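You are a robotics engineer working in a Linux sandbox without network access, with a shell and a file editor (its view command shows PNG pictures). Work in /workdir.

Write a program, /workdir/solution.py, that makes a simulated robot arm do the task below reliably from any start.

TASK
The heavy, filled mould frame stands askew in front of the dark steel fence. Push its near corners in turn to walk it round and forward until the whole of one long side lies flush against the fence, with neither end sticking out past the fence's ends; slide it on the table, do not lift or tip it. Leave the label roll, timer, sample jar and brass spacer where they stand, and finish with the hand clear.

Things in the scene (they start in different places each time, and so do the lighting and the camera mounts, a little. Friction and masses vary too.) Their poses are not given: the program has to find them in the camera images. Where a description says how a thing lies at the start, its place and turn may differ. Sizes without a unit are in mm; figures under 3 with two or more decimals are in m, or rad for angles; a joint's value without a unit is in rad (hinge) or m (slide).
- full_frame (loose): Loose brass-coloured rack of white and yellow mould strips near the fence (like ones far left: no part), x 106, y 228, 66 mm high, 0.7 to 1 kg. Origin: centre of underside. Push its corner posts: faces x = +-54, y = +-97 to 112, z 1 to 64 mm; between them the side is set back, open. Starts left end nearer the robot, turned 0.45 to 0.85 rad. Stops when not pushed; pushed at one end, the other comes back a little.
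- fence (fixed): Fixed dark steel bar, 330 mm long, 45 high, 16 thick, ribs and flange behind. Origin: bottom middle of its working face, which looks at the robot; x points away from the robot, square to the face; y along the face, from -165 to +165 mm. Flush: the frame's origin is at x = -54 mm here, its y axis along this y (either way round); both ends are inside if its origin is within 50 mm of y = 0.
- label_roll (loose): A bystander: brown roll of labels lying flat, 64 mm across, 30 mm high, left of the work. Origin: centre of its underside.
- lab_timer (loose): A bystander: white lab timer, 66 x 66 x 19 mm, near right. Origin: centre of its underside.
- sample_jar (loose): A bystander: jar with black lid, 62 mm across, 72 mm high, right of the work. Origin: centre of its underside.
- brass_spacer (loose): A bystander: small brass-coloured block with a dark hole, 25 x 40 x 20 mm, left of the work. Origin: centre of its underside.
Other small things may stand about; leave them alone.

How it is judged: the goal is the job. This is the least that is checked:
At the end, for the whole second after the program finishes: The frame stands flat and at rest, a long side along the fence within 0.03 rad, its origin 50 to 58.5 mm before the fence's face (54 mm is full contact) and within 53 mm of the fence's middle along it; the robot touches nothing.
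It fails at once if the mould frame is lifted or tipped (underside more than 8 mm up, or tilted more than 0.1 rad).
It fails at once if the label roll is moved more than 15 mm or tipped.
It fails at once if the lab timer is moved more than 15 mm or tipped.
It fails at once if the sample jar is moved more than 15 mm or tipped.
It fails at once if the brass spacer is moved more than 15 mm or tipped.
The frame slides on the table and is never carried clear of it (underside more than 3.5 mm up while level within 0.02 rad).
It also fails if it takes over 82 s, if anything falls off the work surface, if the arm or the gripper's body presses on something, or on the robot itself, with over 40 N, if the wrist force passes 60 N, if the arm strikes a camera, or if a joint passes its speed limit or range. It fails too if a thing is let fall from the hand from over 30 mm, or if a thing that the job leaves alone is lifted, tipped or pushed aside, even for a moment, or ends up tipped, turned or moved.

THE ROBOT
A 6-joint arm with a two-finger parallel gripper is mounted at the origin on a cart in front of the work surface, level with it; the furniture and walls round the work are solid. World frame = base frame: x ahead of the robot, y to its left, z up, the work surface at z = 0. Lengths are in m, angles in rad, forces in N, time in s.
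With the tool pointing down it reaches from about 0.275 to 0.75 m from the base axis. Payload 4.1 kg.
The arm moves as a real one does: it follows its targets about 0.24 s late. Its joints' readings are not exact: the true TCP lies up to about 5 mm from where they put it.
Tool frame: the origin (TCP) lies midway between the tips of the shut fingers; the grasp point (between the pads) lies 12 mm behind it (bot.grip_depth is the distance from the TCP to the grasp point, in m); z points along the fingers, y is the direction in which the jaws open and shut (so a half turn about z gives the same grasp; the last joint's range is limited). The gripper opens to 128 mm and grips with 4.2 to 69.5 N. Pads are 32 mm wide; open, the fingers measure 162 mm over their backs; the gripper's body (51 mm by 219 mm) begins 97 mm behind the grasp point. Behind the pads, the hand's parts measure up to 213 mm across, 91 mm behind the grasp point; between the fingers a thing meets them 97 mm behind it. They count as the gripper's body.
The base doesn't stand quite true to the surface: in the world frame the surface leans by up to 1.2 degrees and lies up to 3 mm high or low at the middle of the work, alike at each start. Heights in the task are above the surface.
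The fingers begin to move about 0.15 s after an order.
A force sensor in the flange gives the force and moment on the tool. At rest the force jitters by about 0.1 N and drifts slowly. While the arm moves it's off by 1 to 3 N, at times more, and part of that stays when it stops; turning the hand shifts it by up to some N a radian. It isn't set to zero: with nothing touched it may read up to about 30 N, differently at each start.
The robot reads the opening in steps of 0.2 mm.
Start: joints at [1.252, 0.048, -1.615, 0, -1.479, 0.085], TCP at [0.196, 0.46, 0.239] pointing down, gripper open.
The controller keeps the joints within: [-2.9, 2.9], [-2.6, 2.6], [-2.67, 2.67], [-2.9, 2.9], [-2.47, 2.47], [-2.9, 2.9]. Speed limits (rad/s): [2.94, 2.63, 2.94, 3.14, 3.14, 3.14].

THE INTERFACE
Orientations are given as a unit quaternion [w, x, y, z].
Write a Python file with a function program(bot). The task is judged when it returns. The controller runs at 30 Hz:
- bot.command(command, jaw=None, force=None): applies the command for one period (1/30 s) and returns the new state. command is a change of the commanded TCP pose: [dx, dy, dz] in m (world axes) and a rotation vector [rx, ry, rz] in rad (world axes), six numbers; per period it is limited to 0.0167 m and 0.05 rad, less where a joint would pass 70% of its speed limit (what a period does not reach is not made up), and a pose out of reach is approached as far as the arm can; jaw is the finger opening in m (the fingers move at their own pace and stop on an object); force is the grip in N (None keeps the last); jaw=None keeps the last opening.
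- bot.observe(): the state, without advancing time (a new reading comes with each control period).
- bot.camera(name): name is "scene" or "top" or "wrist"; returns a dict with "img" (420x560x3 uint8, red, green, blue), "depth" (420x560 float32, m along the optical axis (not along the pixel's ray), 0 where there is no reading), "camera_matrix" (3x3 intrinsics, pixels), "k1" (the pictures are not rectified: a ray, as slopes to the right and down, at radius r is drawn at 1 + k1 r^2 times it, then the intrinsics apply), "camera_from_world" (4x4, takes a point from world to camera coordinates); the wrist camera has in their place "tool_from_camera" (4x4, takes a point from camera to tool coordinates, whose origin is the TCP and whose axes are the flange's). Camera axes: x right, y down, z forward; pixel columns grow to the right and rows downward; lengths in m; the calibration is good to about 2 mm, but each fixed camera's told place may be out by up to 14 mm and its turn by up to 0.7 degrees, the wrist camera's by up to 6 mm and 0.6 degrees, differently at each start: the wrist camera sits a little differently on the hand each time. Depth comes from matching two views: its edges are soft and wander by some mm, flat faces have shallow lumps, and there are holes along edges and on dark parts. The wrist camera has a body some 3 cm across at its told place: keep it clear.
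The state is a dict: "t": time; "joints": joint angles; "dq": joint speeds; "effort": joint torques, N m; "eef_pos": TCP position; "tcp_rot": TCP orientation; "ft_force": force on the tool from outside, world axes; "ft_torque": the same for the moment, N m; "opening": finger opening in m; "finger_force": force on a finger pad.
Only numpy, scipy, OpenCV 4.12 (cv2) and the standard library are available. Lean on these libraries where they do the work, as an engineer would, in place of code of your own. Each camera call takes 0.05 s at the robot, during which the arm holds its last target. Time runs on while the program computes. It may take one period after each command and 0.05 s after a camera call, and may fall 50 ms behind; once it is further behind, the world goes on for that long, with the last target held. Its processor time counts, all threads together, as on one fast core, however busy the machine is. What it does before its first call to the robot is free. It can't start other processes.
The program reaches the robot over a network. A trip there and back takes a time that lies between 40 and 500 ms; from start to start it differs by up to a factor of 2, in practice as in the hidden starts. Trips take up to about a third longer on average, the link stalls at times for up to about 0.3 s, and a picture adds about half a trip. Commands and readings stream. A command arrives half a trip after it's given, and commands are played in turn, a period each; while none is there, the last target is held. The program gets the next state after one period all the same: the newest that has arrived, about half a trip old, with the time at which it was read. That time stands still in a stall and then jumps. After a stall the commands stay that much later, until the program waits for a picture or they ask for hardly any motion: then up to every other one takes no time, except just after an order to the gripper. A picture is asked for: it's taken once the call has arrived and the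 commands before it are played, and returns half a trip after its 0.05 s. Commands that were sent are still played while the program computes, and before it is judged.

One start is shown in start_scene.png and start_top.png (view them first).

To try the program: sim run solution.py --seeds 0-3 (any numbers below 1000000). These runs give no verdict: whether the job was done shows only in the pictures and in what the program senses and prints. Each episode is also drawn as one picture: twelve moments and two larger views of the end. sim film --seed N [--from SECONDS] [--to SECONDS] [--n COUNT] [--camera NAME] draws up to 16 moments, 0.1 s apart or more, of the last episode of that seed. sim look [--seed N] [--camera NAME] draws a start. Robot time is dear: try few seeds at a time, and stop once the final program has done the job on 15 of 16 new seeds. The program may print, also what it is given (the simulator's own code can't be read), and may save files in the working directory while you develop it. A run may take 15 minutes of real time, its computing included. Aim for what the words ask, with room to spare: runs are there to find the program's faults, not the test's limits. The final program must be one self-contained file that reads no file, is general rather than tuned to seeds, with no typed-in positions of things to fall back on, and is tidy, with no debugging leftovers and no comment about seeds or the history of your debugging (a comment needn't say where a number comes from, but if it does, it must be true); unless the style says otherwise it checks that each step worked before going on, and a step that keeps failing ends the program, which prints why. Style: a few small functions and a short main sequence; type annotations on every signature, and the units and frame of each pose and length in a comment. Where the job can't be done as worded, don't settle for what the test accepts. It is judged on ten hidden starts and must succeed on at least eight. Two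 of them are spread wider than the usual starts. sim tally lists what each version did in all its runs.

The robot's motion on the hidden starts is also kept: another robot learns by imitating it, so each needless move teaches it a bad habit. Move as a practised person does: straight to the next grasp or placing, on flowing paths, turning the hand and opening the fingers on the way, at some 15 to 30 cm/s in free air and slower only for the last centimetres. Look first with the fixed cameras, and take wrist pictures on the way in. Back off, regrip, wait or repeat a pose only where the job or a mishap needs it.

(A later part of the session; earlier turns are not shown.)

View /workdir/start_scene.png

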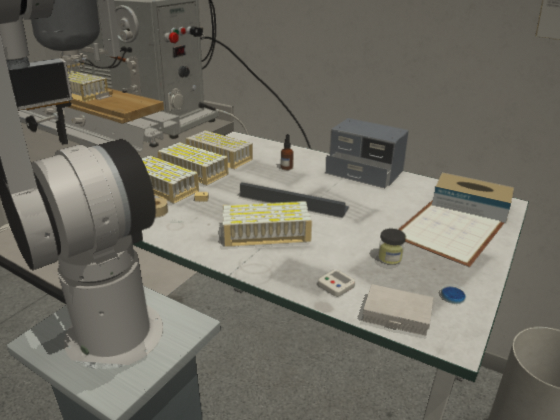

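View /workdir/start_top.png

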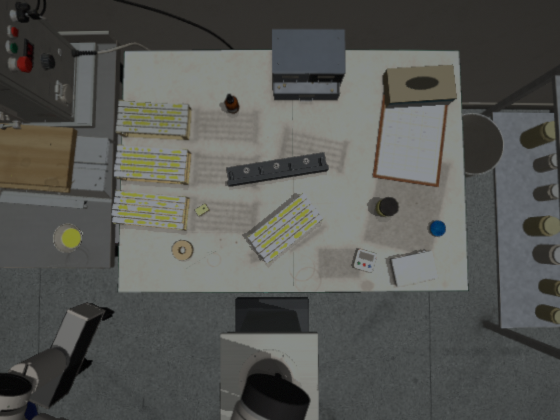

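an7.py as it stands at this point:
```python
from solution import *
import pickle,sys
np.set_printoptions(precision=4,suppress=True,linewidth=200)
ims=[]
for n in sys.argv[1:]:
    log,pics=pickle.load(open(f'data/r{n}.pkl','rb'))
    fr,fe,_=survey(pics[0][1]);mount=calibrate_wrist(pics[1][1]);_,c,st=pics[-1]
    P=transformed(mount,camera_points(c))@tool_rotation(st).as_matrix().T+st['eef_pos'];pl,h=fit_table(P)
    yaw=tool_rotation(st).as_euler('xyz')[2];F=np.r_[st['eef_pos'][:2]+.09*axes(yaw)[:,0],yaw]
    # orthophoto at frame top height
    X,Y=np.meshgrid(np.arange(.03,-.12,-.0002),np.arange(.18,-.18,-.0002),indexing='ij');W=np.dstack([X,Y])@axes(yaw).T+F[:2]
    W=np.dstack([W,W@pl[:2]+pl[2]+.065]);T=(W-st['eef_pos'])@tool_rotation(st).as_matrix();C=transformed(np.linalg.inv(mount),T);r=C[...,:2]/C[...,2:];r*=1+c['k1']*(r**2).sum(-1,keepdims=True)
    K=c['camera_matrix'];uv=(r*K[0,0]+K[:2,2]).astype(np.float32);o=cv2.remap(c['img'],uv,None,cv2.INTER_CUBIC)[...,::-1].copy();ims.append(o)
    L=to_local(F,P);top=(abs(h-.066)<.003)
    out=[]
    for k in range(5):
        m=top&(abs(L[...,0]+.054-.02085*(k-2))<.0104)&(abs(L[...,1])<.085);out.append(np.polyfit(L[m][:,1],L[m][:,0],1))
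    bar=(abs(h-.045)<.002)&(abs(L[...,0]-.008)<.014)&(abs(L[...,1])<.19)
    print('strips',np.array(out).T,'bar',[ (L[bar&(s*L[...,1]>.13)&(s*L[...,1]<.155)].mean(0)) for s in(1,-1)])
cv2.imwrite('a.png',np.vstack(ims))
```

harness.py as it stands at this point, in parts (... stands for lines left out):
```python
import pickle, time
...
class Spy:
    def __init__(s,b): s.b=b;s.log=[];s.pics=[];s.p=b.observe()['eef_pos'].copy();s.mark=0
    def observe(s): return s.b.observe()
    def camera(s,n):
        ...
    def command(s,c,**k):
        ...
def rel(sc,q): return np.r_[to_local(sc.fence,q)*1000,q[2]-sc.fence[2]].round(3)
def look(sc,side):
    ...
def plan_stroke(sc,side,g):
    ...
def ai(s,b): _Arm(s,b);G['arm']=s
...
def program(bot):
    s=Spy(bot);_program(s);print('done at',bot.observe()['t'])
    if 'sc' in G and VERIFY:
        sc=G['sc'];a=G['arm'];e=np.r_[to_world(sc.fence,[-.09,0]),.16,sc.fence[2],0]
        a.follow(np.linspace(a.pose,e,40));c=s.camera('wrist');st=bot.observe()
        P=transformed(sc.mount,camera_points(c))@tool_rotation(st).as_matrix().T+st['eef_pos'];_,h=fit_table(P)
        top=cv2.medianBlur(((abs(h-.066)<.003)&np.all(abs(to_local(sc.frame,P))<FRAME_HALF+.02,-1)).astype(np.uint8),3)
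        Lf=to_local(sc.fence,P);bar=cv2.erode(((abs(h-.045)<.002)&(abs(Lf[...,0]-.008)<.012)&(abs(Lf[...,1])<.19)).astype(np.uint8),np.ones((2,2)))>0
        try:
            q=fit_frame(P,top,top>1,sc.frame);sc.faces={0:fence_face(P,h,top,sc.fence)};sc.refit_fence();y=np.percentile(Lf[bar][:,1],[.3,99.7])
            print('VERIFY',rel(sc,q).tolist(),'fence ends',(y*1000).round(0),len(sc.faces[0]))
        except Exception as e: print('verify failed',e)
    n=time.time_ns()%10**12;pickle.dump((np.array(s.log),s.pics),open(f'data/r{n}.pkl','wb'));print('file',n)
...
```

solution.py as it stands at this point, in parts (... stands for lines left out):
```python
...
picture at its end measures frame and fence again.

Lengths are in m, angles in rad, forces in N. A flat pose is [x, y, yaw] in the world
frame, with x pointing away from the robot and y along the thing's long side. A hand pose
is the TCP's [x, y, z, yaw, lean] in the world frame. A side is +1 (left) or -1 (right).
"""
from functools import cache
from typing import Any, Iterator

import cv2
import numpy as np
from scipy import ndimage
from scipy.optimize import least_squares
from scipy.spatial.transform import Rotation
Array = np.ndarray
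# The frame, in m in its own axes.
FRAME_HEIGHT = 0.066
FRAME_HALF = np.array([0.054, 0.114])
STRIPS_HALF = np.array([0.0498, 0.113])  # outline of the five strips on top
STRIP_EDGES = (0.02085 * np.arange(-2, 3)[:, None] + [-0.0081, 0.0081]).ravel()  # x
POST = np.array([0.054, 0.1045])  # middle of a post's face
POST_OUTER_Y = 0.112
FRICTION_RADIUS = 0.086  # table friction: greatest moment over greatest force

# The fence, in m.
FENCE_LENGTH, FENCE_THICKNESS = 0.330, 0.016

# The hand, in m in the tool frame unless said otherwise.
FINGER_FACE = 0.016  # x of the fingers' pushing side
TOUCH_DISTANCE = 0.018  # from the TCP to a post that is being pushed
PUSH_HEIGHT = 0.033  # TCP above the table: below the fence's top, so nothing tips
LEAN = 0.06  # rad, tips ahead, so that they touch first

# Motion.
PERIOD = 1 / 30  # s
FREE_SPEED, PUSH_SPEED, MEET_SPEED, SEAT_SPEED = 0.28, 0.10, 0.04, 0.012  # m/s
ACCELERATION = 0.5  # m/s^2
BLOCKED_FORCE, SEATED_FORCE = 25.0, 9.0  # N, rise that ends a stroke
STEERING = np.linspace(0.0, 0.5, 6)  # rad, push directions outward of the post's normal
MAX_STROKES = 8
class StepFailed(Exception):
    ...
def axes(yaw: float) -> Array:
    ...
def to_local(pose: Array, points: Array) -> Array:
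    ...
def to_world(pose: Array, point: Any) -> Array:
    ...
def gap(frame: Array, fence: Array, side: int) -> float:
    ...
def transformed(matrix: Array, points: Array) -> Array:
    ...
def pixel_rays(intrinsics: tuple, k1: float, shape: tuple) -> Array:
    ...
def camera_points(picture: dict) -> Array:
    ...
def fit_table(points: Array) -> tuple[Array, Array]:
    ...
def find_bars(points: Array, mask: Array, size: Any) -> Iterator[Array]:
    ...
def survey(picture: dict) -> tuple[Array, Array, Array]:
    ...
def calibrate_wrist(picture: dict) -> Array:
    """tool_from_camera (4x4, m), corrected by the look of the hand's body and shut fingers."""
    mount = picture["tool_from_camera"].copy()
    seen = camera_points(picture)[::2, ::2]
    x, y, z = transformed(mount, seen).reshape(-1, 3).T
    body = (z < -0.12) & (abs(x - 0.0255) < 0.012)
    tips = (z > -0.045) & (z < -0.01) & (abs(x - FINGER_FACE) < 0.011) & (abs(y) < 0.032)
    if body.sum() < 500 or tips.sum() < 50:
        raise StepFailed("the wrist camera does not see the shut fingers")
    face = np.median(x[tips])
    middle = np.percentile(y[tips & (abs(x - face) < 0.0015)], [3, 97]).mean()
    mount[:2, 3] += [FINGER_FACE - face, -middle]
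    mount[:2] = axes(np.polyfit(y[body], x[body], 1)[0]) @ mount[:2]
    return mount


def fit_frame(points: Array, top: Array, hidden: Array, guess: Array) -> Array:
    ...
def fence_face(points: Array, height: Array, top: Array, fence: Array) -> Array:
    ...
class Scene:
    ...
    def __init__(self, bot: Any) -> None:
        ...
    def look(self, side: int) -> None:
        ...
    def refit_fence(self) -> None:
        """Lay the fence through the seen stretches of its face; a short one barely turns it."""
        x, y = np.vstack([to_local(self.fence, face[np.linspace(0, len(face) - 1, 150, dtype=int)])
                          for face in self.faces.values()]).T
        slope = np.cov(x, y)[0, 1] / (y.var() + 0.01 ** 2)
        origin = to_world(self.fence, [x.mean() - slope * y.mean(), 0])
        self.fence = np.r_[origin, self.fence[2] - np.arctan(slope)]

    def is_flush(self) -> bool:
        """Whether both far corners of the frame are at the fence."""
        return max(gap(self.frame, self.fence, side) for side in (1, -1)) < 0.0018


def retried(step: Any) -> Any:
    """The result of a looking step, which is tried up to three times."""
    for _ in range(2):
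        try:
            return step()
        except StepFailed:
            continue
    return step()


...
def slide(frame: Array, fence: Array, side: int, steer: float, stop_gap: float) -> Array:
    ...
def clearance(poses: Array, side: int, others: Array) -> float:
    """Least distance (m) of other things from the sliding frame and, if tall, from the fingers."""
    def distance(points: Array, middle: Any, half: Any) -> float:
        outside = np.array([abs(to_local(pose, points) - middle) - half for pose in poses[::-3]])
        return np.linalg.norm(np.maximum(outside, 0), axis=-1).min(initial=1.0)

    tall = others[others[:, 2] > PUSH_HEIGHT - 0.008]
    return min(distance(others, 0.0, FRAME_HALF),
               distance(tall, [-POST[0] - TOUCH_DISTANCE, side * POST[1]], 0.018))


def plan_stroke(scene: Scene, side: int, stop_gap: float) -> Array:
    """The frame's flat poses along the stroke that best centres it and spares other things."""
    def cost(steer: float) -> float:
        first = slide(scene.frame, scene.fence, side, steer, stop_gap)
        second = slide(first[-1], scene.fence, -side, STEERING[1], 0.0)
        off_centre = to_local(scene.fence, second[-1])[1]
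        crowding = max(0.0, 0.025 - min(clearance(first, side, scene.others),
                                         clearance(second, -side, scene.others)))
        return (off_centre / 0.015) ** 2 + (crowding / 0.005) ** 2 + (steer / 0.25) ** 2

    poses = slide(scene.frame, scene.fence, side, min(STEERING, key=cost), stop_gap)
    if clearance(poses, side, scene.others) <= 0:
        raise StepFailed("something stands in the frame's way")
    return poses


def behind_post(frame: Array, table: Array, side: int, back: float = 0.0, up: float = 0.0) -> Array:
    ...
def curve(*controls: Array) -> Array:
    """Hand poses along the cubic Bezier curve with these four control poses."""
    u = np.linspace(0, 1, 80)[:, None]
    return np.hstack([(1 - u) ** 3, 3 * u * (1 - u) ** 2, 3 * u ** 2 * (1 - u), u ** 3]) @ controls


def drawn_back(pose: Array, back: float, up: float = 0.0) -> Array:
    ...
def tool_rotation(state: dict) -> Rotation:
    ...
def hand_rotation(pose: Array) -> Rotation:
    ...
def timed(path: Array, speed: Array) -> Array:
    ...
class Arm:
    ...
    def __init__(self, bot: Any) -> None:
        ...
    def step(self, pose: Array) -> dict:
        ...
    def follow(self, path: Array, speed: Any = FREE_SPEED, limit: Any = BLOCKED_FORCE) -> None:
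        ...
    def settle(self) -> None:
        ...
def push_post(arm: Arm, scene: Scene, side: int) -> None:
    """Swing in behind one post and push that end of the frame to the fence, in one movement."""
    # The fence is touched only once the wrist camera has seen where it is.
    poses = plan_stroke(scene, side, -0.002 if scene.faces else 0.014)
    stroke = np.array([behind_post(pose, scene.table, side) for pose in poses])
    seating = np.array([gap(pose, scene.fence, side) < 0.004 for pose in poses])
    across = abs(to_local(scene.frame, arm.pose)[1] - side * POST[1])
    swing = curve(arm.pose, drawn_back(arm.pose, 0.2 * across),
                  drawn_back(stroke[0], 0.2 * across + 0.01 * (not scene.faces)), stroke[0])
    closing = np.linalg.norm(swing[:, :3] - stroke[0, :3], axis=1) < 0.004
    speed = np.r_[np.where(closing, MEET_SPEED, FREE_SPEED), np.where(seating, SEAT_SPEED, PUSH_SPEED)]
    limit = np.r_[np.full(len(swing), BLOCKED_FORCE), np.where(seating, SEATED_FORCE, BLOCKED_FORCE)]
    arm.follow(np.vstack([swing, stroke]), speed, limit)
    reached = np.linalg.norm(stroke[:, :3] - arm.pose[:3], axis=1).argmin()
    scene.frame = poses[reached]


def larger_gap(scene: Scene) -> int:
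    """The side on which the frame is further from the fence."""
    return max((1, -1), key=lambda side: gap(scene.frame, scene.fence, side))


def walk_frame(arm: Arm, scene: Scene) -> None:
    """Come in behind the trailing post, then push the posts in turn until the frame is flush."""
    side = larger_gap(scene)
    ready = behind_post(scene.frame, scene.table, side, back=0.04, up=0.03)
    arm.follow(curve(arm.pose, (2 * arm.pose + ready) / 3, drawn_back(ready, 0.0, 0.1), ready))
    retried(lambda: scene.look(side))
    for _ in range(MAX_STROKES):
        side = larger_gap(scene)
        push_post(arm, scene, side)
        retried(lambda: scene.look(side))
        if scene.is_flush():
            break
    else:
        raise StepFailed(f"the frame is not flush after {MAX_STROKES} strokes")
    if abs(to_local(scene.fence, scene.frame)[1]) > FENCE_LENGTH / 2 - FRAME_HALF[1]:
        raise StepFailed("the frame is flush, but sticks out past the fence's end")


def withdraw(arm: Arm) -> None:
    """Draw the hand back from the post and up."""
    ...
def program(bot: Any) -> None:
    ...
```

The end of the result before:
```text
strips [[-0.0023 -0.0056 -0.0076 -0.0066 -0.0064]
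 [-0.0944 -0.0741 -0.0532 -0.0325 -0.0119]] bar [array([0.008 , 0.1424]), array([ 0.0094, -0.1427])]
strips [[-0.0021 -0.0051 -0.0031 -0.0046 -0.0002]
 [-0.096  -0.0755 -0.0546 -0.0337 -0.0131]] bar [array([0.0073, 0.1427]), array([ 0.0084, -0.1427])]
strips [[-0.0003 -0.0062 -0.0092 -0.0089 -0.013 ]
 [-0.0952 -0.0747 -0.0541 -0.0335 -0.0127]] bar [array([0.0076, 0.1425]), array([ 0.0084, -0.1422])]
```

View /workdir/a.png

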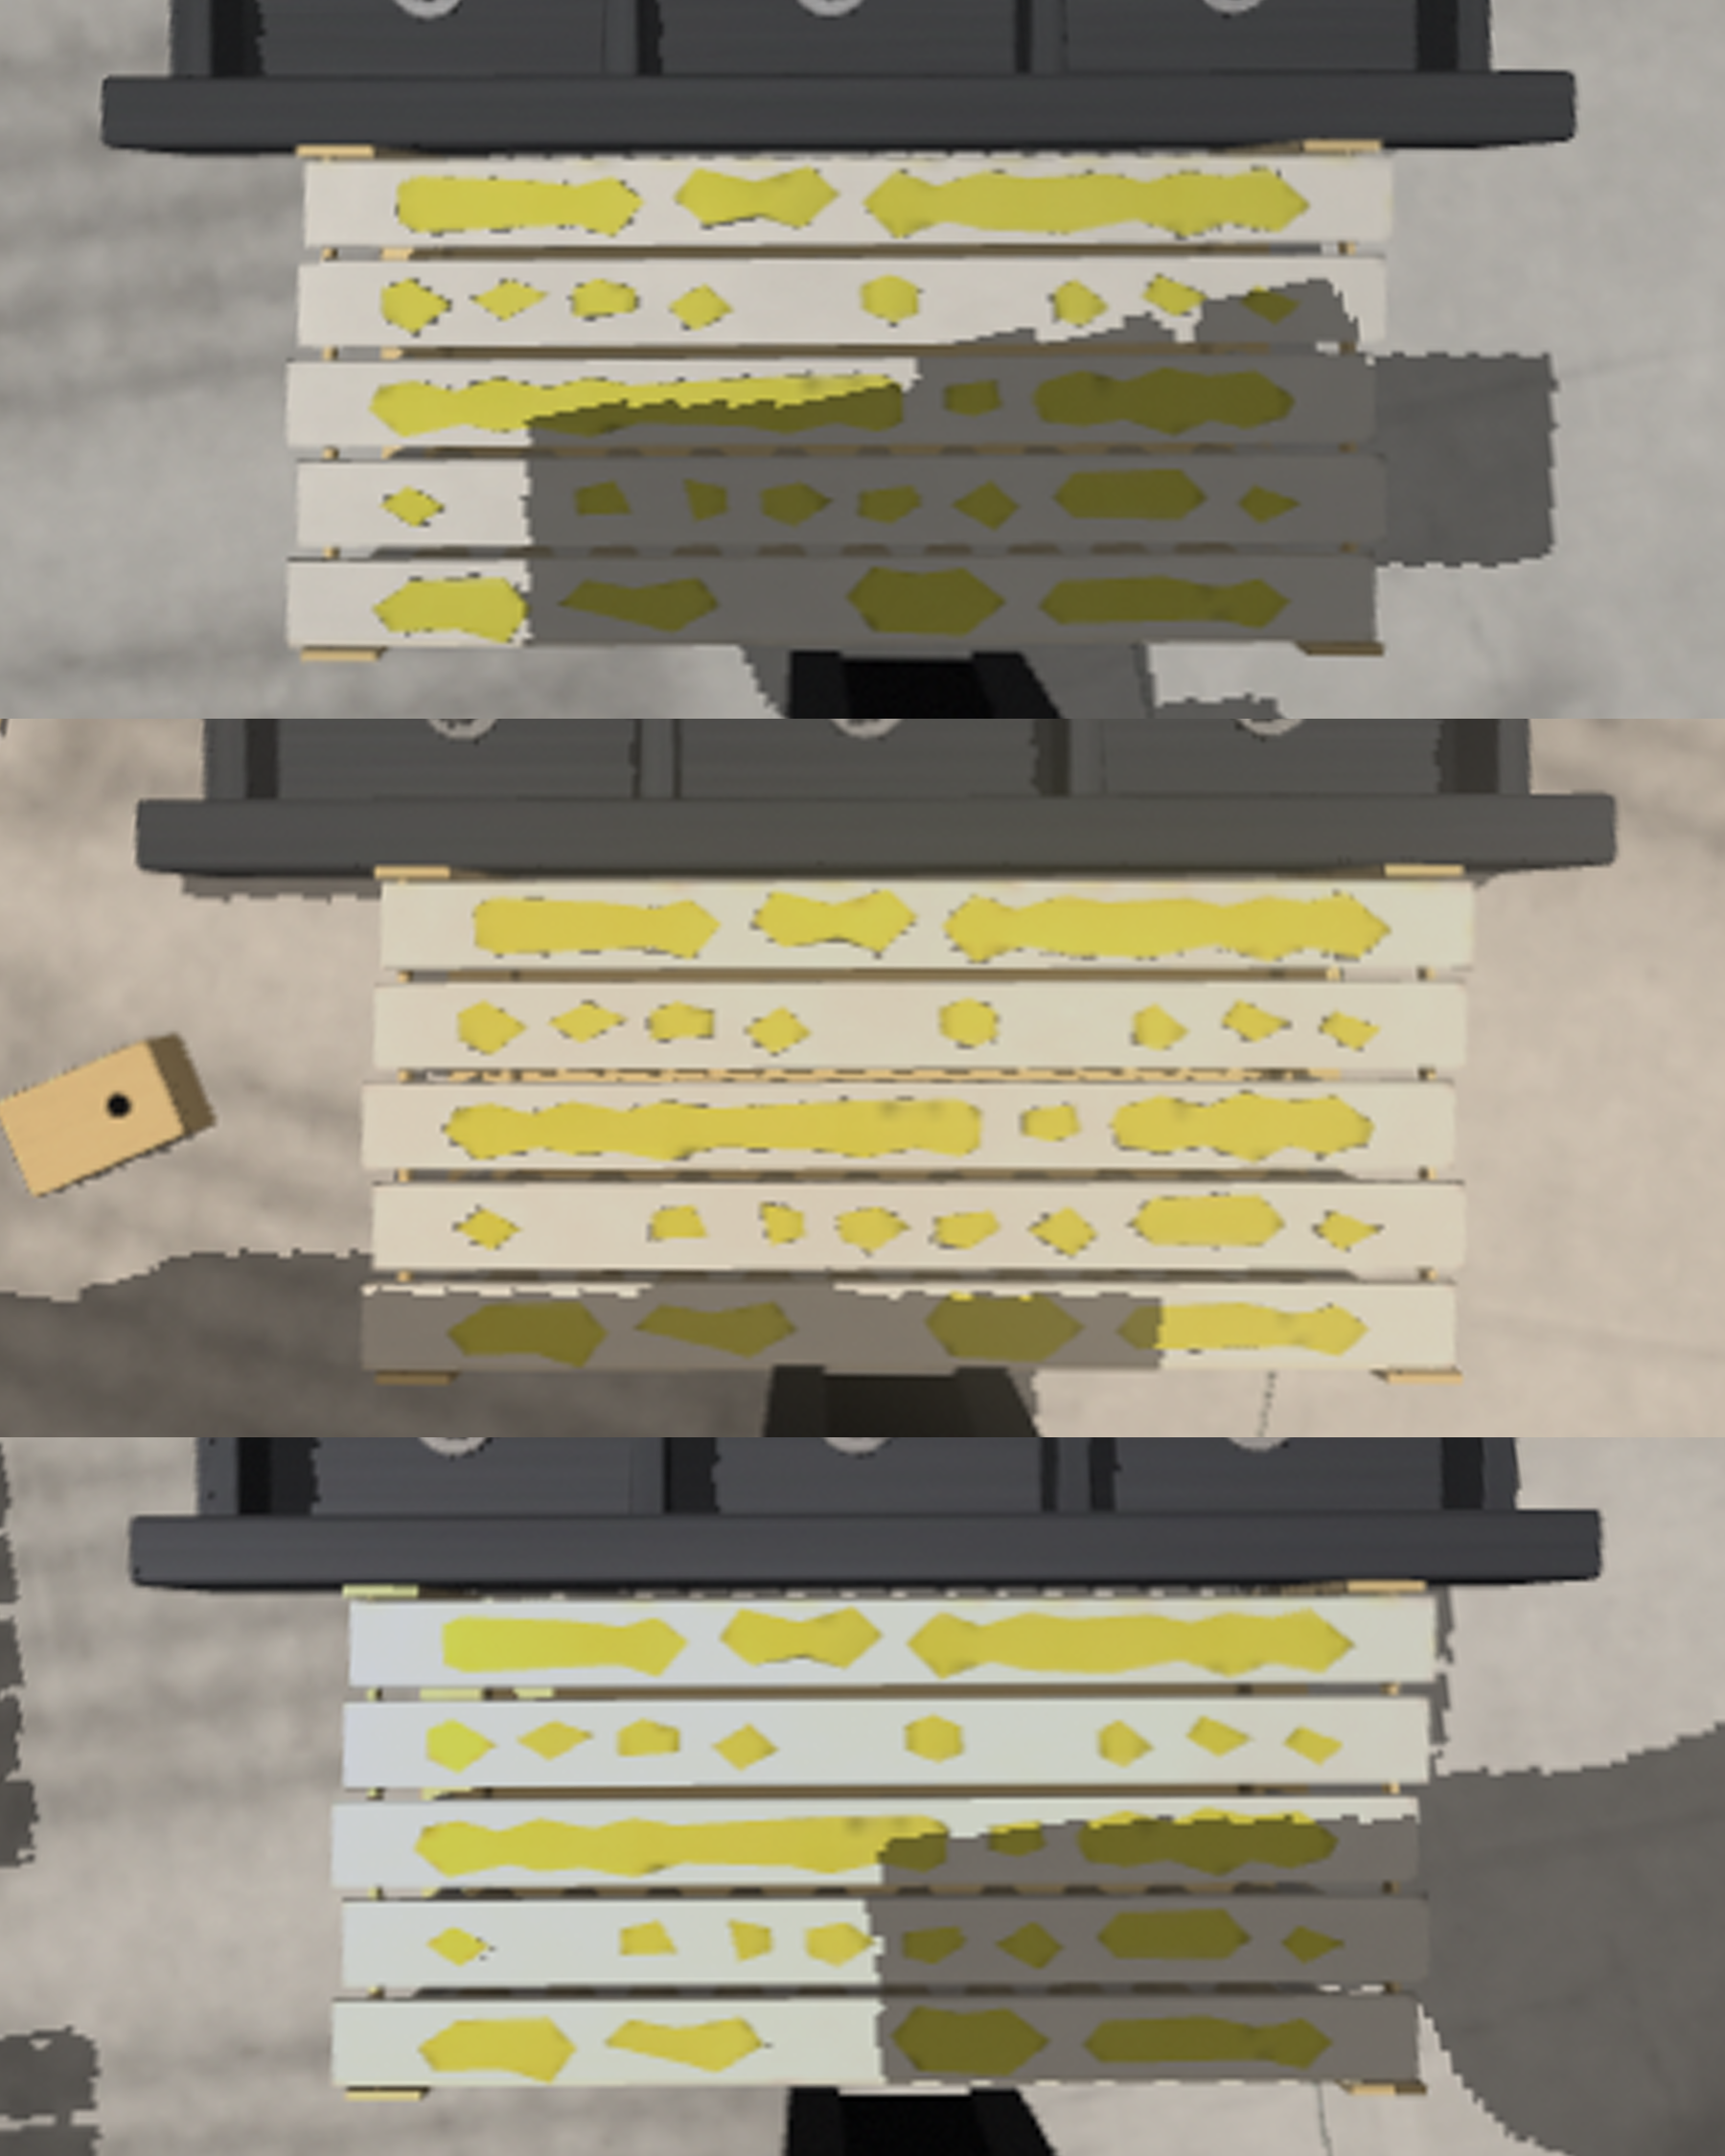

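```bash
cd /workdir; python3 - <<'E'
s=open('solution.py').read()
def r(a,b):
    global s
    assert s.count(a)==1,a
    s=s.replace(a,b)
r("from typing import Any, Iterator","from typing import Any, Callable, Iterator")
r("def retried(step: Any)","def retried(step: Callable[[], Any])")
r("FRICTION_RADIUS = 0.086","FRICTION_RADIUS = 0.079")
r("TOUCH_DISTANCE = 0.018  # from the TCP to a post that is being pushed\n","")
s=s.replace("TOUCH_DISTANCE","FINGER_FACE")
a=s.index("\n    def is_flush");b=s.index("\n\ndef retried")
s=s[:a]+s[b:]
a=s.index("    def cost(steer");b=s.index("    poses = slide(scene.frame, scene.fence, side, min")
s=s[:a]+'''    def cost(steer: float) -> float:
        first = slide(scene.frame, scene.fence, side, steer, stop_gap)
        second = slide(first[-1], scene.fence, -side, STEERING[1], 0.0)
        off_centre = abs(to_local(scene.fence, second[-1])[1])
        room = min(clearance(first, side, scene.others), clearance(second, -side, scene.others))
        leading = [min(gap(pose, scene.fence, -side), 0.01) for pose in first]
        faults = [steer / 0.25, off_centre / 0.015, (off_centre - 0.035) / 0.002,
                  (0.025 - room) / 0.005, (leading[0] - min(leading)) / 0.005]
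        return np.square(np.maximum(faults, 0)).sum()

'''+s[b:]
r('''the stroke that best centres it and spares other things."""''','''the best stroke.

    That is one which centres the frame on the fence, gives other things room, and does not
    run the leading corner into the fence.
    """''')
r("-0.002 if scene.faces else 0.014","-0.0015 if scene.faces else 0.015")
a=s.index("def larger_gap");b=s.index("    else:\n        raise StepFailed(f\"the frame is not flush")
s=s[:a]+'''def walk_frame(arm: Arm, scene: Scene) -> None:
    """Come in behind the trailing post, then push the posts in turn until the frame is flush."""
    side = 1 if scene.gap(1) > scene.gap(-1) else -1
    ready = behind_post(scene.frame, scene.table, side, back=0.04, up=0.03)
    arm.follow(curve(arm.pose, (2 * arm.pose + ready) / 3, drawn_back(ready, 0.0, 0.1), ready))
    retried(lambda: scene.look(side))
    for _ in range(MAX_STROKES):
        travel = scene.gap(side)
        push_post(arm, scene, side)
        retried(lambda: scene.look(side))
        # The other end comes back by part of the travel, and is out of the camera's view.
        if travel < 0.008 and scene.gap(side) < 0.0015 and scene.gap(-side) < 0.0035:
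            break
        side = -side
'''+s[b:]
r('''        self.fence = np.r_[origin, self.fence[2] - np.arctan(slope)]
''','''        self.fence = np.r_[origin, self.fence[2] - np.arctan(slope)]

    def gap(self, side: int) -> float:
        """Distance (m) from the fence of the frame's end on one side."""
        return gap(self.frame, self.fence, side)
''')
open('solution.py','w').write(s)
h=open('harness.py').read()
a=h.index("        top=cv2.medianBlur");b=h.index("    n=time.time_ns")
h=h[:a]+'''        L=to_local(sc.fence,P);top=abs(h-.066)<.003
        cl=lambda lo,hi:L[top&(abs(L[...,0]+.054)<.052)&(L[...,1]-y0>lo)&(L[...,1]-y0<hi)].mean(0);y0=to_local(sc.fence,sc.frame)[1]
        bar=(abs(h-.045)<.002)&(abs(L[...,0]-.008)<.014)&(abs(L[...,1])<.19);e=np.percentile(L[bar][:,1],[.2,99.8])
        b=[L[bar&(s_*(L[...,1]-e.mean())>.06)&(s_*(L[...,1]-e.mean())<.155)&(cv2.dilate(top.astype(np.uint8),np.ones((1,1)))==0)].mean(0) for s_ in(1,-1)]
        b=[L[bar&(s_*(L[...,1]-y0)>.122)&(s_*(L[...,1]-e.mean())<.16)].mean(0) for s_ in(1,-1)]
        p,q=cl(.04,.09),cl(-.09,-.04);sl=lambda u,v:-(u[0]-v[0])/(u[1]-v[1]);fy=np.percentile(L[top&(abs(L[...,0]+.054)<.052)&(abs(L[...,1]-y0)<.125)][:,1],[1,99]).mean()
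        print(f"VERIFY x {((p[0]+q[0])/2-(b[0][0]+b[1][0])/2+.008)*1e3:.1f} y {(fy-e.mean())*1e3:.0f} yaw {sl(p,q)-sl(*b):.4f}")
'''+h[b:]
open('harness.py','w').write(h)
E
cat solution.py harness.py > dev.py; sim run dev.py --seeds 3-5 | tee out.txt
cat > prof.py <<'E'
import pickle,sys,numpy as np,cv2
ims=[]
for n in sys.argv[1:]:
    L,pics=pickle.load(open(f'data/r{n}.pkl','rb'));im=np.full((400,1800,3),255,np.uint8);t=L[:,0]
    def pl(y,c,s,o): cv2.polylines(im,[np.int32(np.c_[t*100,o-y*s])],False,c)
    pl(np.r_[0,np.linalg.norm(np.diff(L[:,1:4],axis=0),axis=1)*30],(0,0,0),1000,390)
    pl(np.r_[0,np.linalg.norm(np.diff(L[:,4:7],axis=0),axis=1)/np.maximum(np.diff(t),.01)],(255,0,0),1000,390)
    pl(-(L[:,7]-L[0,7]),(0,0,255),5,120)
    for _,_,s in pics: cv2.line(im,(int(s['t']*100),0),(int(s['t']*100),400),(0,200,0))
    ims.append(im)
cv2.imwrite('a.png',np.vstack(ims))
E
python3 prof.py $(awk '/ file /{print $2}' out.txt)
```

View /workdir/a.png

```text
seed 3: ran (19.11 s, 0.22 s of it while the program computed)
  peaks (forces smoothed over 0.04 s; joint_speed as a share of its limit): {'wrist_N': 12.96, 'joint_speed': 0.27}
  printed:
    t3.3 s+1 pred [-179.235, -26.696, 0.518] seen [-182.955, -13.002, 0.522] gaps 192.0 80.3 tcp [-112.2, 91.3] F max 1 end -1 dfence -3.7 0.000 n0 cpu 0.07
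       steer 0.29 clear 131
    t6.8 s+1 pred [-119.633, -15.094, -0.567] seen [-120.108, -15.607, -0.565] gaps 14.5 134.5 tcp [-69.9, 105.3] F max 2 end 0 dfence -0.6 0.010 n2473 cpu 0.03
       steer -0.01 clear 144
    t10.3 s-1 pred [-58.185, 2.067, 0.071] seen [-63.226, -0.054, 0.093] gaps 19.9 -1.0 tcp [-69.5, -100.7] F max 10 end 10 dfence -1.1 -0.009 n822 cpu 0.03
       steer -0.01 clear 145
    t12.8 s+1 pred [-53.4, -5.187, -0.014] seen [-54.188, -4.043, -0.014] gaps -1.3 1.7 tcp [-69.8, 103.2] F max 4 end 4 dfence -0.3 0.002 n863 cpu 0.03
       steer -0.00 clear 150
    t14.8 s-1 pred [-52.968, -3.186, 0.002] seen [-54.342, -2.352, 0.01] gaps 1.5 -0.8 tcp [-69.7, -104.3] F max 3 end 2 dfence 0.2 0.000 n510 cpu 0.03
    The frame lies flush against the fence.
    done at 16.1833
    VERIFY x -51.9 y -7 yaw 0.0074
    file 824190458838
seed 4: ran (18.72 s, 0.17 s of it while the program computed)
  peaks (forces smoothed over 0.04 s; joint_speed as a share of its limit): {'wrist_N': 8.0, 'joint_speed': 0.26}
  printed:
    t3.4 s+1 pred [-179.182, -21.012, 0.505] seen [-168.638, -20.567, 0.54] gaps 179.9 64.8 tcp [-114.7, 113.5] F max 2 end -1 dfence 10.5 0.000 n0 cpu 0.08
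       steer 0.29 clear 61
    t6.7 s+1 pred [-105.525, -18.019, -0.451] seen [-105.636, -19.088, -0.445] gaps 8.7 105.1 tcp [-69.9, 105.9] F max 2 end 0 dfence -6.0 0.015 n2477 cpu 0.03
       steer -0.01 clear 62
    t9.9 s-1 pred [-57.679, -2.146, 0.055] seen [-61.127, -4.064, 0.075] gaps 15.7 -1.1 tcp [-69.6, -101.0] F max 6 end 6 dfence -0.3 -0.003 n696 cpu 0.04
       steer -0.01 clear 83
    t12.3 s+1 pred [-53.434, -8.342, -0.01] seen [-53.814, -7.706, -0.009] gaps -1.2 0.8 tcp [-70.0, 103.8] F max 3 end 3 dfence -0.1 0.000 n1024 cpu 0.03
       steer -0.00 clear 76
    t14.4 s-1 pred [-52.88, -7.015, 0.002] seen [-54.122, -5.467, 0.009] gaps 1.1 -0.8 tcp [-69.7, -105.0] F max 4 end 2 dfence 0.1 0.001 n580 cpu 0.03
    The frame lies flush against the fence.
    done at 15.7
    VERIFY x -52.0 y -8 yaw 0.0104
    file 824171396099
seed 5: ran (19.61 s, 0.25 s of it while the program computed)
  peaks (forces smoothed over 0.04 s; joint_speed as a share of its limit): {'wrist_N': 15.04, 'joint_speed': 0.26}
  printed:
    t3.4 s+1 pred [-186.564, -18.924, 0.49] seen [-187.362, -17.45, 0.484] gaps 191.7 87.4 tcp [-109.9, 102.3] F max 0 end -1 dfence -0.8 0.000 n0 cpu 0.07
       steer 0.29 clear 147
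    t6.9 s+1 pred [-120.046, -21.732, -0.631] seen [-119.876, -22.697, -0.625] gaps 10.6 141.6 tcp [-70.4, 105.5] F max 3 end -1 dfence -4.1 0.017 n2495 cpu 0.04
       steer 0.09 clear 159
    t10.6 s-1 pred [-60.178, -14.543, 0.086] seen [-64.501, -15.601, 0.105] gaps 22.6 -1.0 tcp [-69.9, -101.9] F max 13 end 13 dfence -1.0 -0.007 n840 cpu 0.03
       steer 0.09 clear 174
    t13.1 s+1 pred [-54.442, -19.449, -0.019] seen [-54.94, -19.175, -0.019] gaps -1.2 3.1 tcp [-70.3, 103.9] F max 3 end 3 dfence -0.2 0.001 n1468 cpu 0.03
       steer -0.00 clear 166
    t15.3 s-1 pred [-53.069, -17.936, 0.004] seen [-54.66, -17.521, 0.015] gaps 2.3 -1.0 tcp [-70.2, -103.8] F max 4 end 4 dfence 0.2 -0.000 n268 cpu 0.03
    The frame lies flush against the fence.
    done at 16.6167
    VERIFY x -51.3 y -21 yaw 0.0083
    file 824910664435
seed 3 drawn, picture: /workdir/pics/film_34_3.png
seed 4 drawn, picture: /workdir/pics/film_34_4.png
seed 5 drawn, picture: /workdir/pics/film_34_5.png
3 run
```

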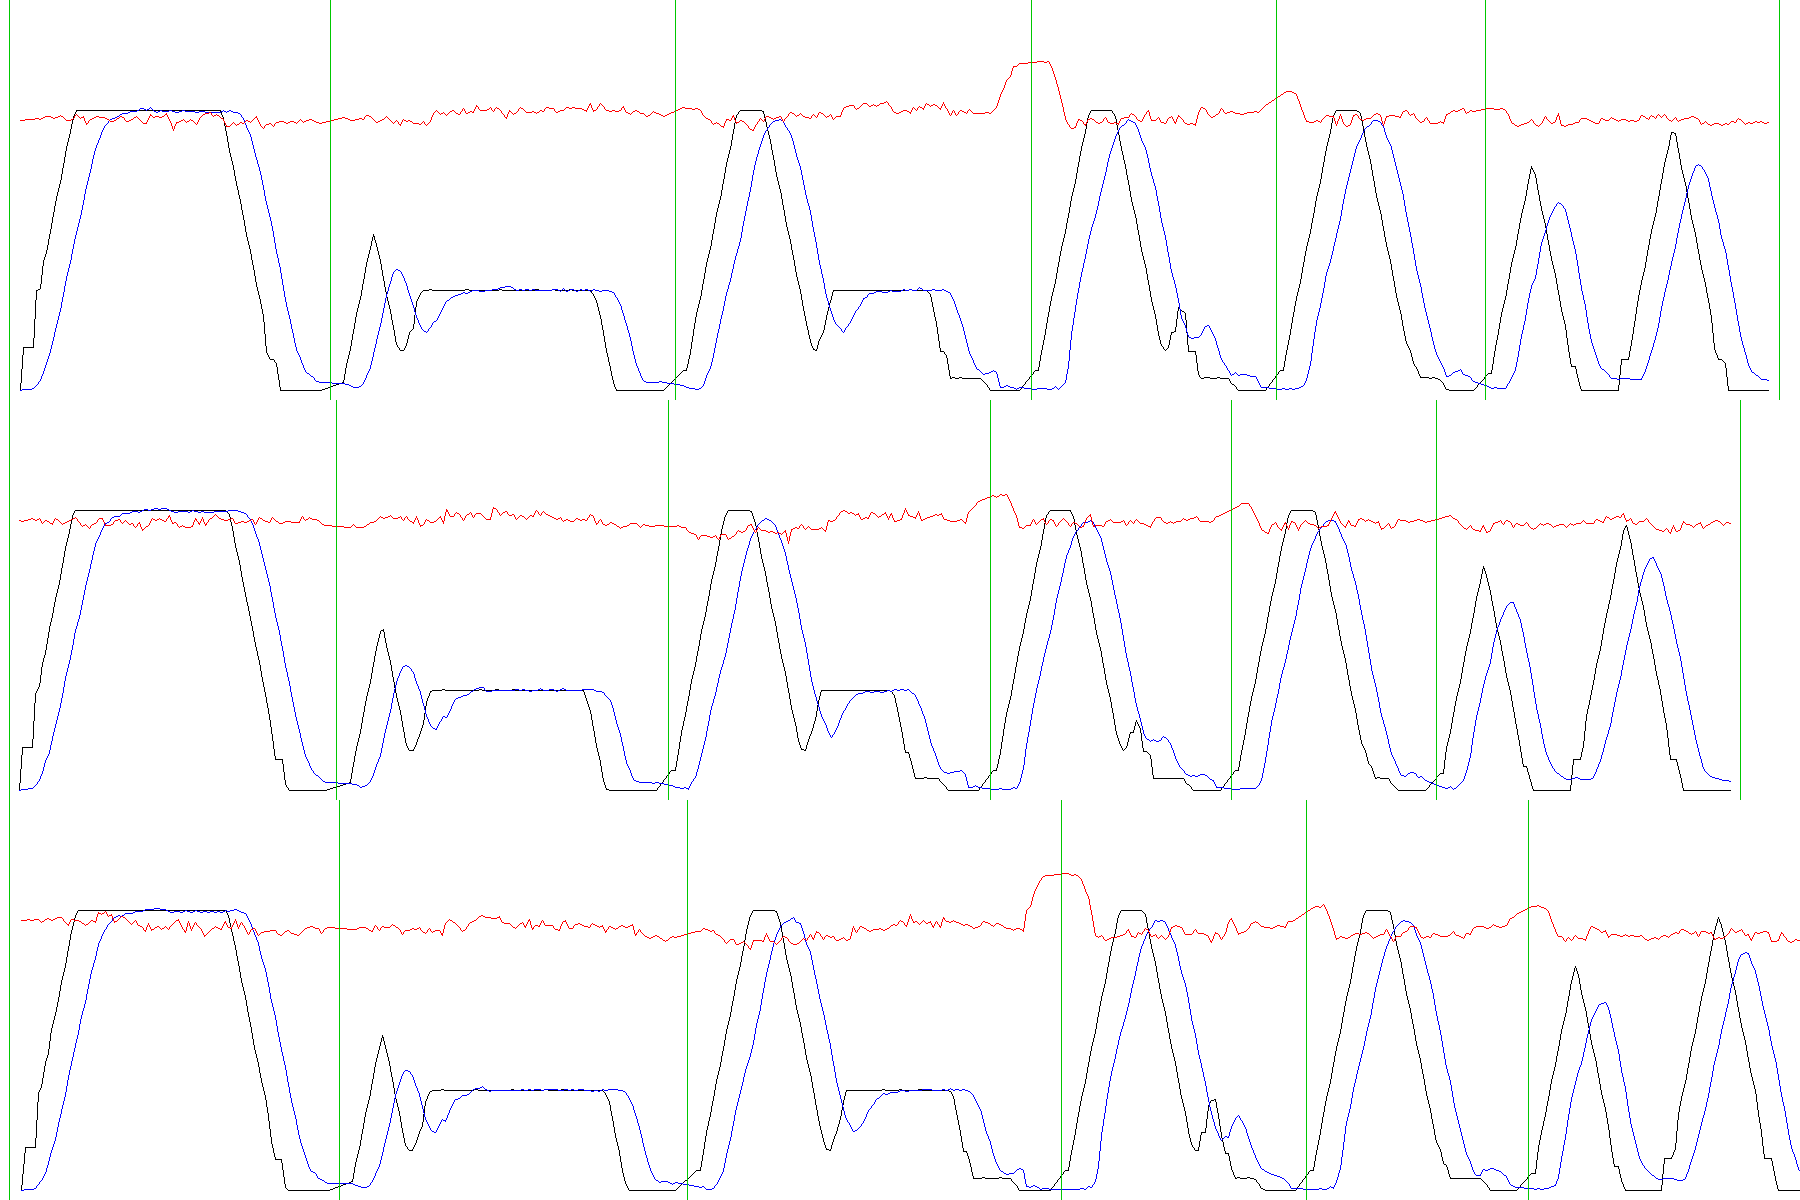

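```bash
cd /workdir; python3 an7.py $(awk '/ file /{print $2}' out.txt) | grep bar; 
sed -i 's/-0.0015 if scene.faces else 0.015/-0.0025 if scene.faces else 0.011/; s/u = np.linspace(0, 1, 80)/u = np.linspace(0, 1, 240)/; s/travel < 0.008/travel < 0.003/; s/gap(pose, scene.fence, side) < 0.004/gap(pose, scene.fence, side) < 0.0025/' solution.py
cat solution.py harness.py > dev.py; sim run dev.py --seeds 24,25,16 | tee out.txt;  python3 an7.py $(awk '/ file /{print $2}' out.txt)
```

View /workdir/a.png

```text
 [-0.0942 -0.0738 -0.053  -0.0325 -0.0121]] bar [array([0.0082, 0.1431]), array([ 0.0096, -0.1423])]
 [-0.0947 -0.0742 -0.0535 -0.0331 -0.0127]] bar [array([0.0065, 0.1429]), array([ 0.0089, -0.1427])]
 [-0.0944 -0.0742 -0.0537 -0.0332 -0.0123]] bar [array([0.0071, 0.1425]), array([ 0.0099, -0.1429])]
seed 24: ran (18.21 s, 0.22 s of it while the program computed)
  peaks (forces smoothed over 0.04 s; joint_speed as a share of its limit): {'wrist_N': 10.68, 'joint_speed': 0.23}
  printed:
    t3.0 s+1 pred [-179.288, 16.011, 0.445] seen [-170.894, -0.644, 0.465] gaps 172.9 72.4 tcp [-107.0, 125.6] F max 3 end -1 dfence 8.4 0.000 n0 cpu 0.07
       steer 0.19 clear 23
    t6.2 s+1 pred [-103.08, -18.651, -0.437] seen [-101.88, -19.053, -0.427] gaps 6.4 99.1 tcp [-70.5, 105.1] F max 2 end -2 dfence -5.4 -0.021 n2175 cpu 0.03
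       steer -0.01 clear 46
    t9.4 s-1 pred [-56.024, -2.783, 0.051] seen [-59.923, -4.858, 0.059] gaps 12.6 -0.6 tcp [-70.2, -101.4] F max 11 end 11 dfence -0.6 -0.006 n613 cpu 0.03
       steer -0.01 clear 40
    t11.7 s+1 pred [-52.988, -8.564, -0.018] seen [-53.874, -8.074, -0.006] gaps -0.8 0.6 tcp [-70.3, 104.2] F max 7 end 7 dfence -0.3 0.002 n983 cpu 0.04
       steer -0.00 clear 53
    t13.8 s-1 pred [-52.649, -7.206, 0.008] seen [-54.843, -6.362, 0.012] gaps 2.2 -0.5 tcp [-70.1, -104.0] F max 5 end 5 dfence 0.1 0.001 n584 cpu 0.05
    The frame lies flush against the fence.
    done at 15.1833
    VERIFY x -52.1 y -11 yaw 0.0095
    file 872260656223
seed 25: ran (20.04 s, 0.16 s of it while the program computed)
  peaks (forces smoothed over 0.04 s; joint_speed as a share of its limit): {'wrist_N': 12.85, 'joint_speed': 0.33}
  printed:
    t3.7 s+1 pred [-192.489, -39.979, 0.79] seen [-187.249, -30.506, 0.779] gaps 227.5 70.1 tcp [-120.8, 100.1] F max 3 end 0 dfence 5.2 0.000 n0 cpu 0.06
       steer 0.29 clear 27
    t7.6 s+1 pred [-112.078, -21.865, -0.534] seen [-110.918, -23.783, -0.511] gaps 9.0 118.6 tcp [-69.8, 107.2] F max 3 end 2 dfence -1.8 0.014 n2601 cpu 0.03
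       steer -0.01 clear 45
    t11.0 s-1 pred [-56.078, -6.747, 0.056] seen [-59.729, -7.38, 0.056] gaps 12.0 -0.4 tcp [-69.3, -103.5] F max 11 end 11 dfence -0.6 -0.007 n500 cpu 0.03
       steer -0.01 clear 73
    t13.4 s+1 pred [-53.451, -11.157, -0.015] seen [-54.087, -11.473, -0.005] gaps -0.4 0.6 tcp [-69.7, 105.2] F max 4 end 4 dfence 0.1 -0.001 n926 cpu 0.03
       steer -0.00 clear 49
    LOOK FAILED what the wrist camera sees does not fit the frame
    LOOK FAILED what the wrist camera sees does not fit the frame
    LOOK FAILED what the wrist camera sees does not fit the frame
    Stopped: what the wrist camera sees does not fit the frame.
    done at 17.0583
    VERIFY x -52.2 y -9 yaw 0.0019
    file 873417044434
seed 16: ran (19.32 s, 0.22 s of it while the program computed)
  peaks (forces smoothed over 0.04 s; joint_speed as a share of its limit): {'wrist_N': 14.44, 'joint_speed': 0.31}
  printed:
    t3.4 s+1 pred [-172.972, -51.736, 0.793] seen [-167.462, -37.246, 0.798] gaps 210.0 49.6 tcp [-123.0, 98.7] F max 1 end -0 dfence 5.5 0.000 n0 cpu 0.06
       steer 0.29 clear 107
    t7.0 s+1 pred [-98.571, -24.64, -0.368] seen [-95.5, -26.102, -0.336] gaps 7.6 81.5 tcp [-70.2, 107.0] F max 4 end 3 dfence -2.9 0.004 n2682 cpu 0.04
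       steer -0.01 clear 103
    t10.2 s-1 pred [-57.841, -10.273, 0.064] seen [-61.41, -12.298, 0.072] gaps 15.6 -0.5 tcp [-69.9, -101.6] F max 11 end 11 dfence -0.3 -0.003 n447 cpu 0.02
       steer 0.09 clear 106
    t12.7 s+1 pred [-53.808, -15.344, -0.023] seen [-54.741, -15.028, -0.013] gaps -0.8 2.2 tcp [-70.2, 104.2] F max 8 end 8 dfence -0.2 0.001 n942 cpu 0.03
       steer -0.00 clear 106
    t14.9 s-1 pred [-52.582, -13.748, 0.011] seen [-54.747, -12.807, 0.013] gaps 2.2 -0.7 tcp [-69.9, -104.6] F max 9 end 9 dfence -0.0 -0.000 n355 cpu 0.03
    The frame lies flush against the fence.
    done at 16.2917
    VERIFY x -52.5 y -14 yaw 0.0066
    file 872927104803
seed 16 drawn, picture: /workdir/pics/film_37_16.png
seed 24 drawn, picture: /workdir/pics/film_37_24.png
seed 25 drawn, picture: /workdir/pics/film_37_25.png
3 run
strips [[-0.016  -0.0112 -0.0117 -0.0138 -0.0101]
 [-0.0947 -0.0749 -0.054  -0.0332 -0.0125]] bar [array([0.0077, 0.1433]), array([ 0.009 , -0.1419])]
strips [[-0.011  -0.0066 -0.0108 -0.0115 -0.0106]
 [-0.0937 -0.0733 -0.0524 -0.0318 -0.0115]] bar [array([0.0084, 0.1423]), array([ 0.0105, -0.142 ])]
strips [[-0.0108 -0.0109 -0.012  -0.0121 -0.0105]
 [-0.0955 -0.0752 -0.0541 -0.0333 -0.0127]] bar [array([0.007 , 0.1425]), array([ 0.009 , -0.1425])]
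```

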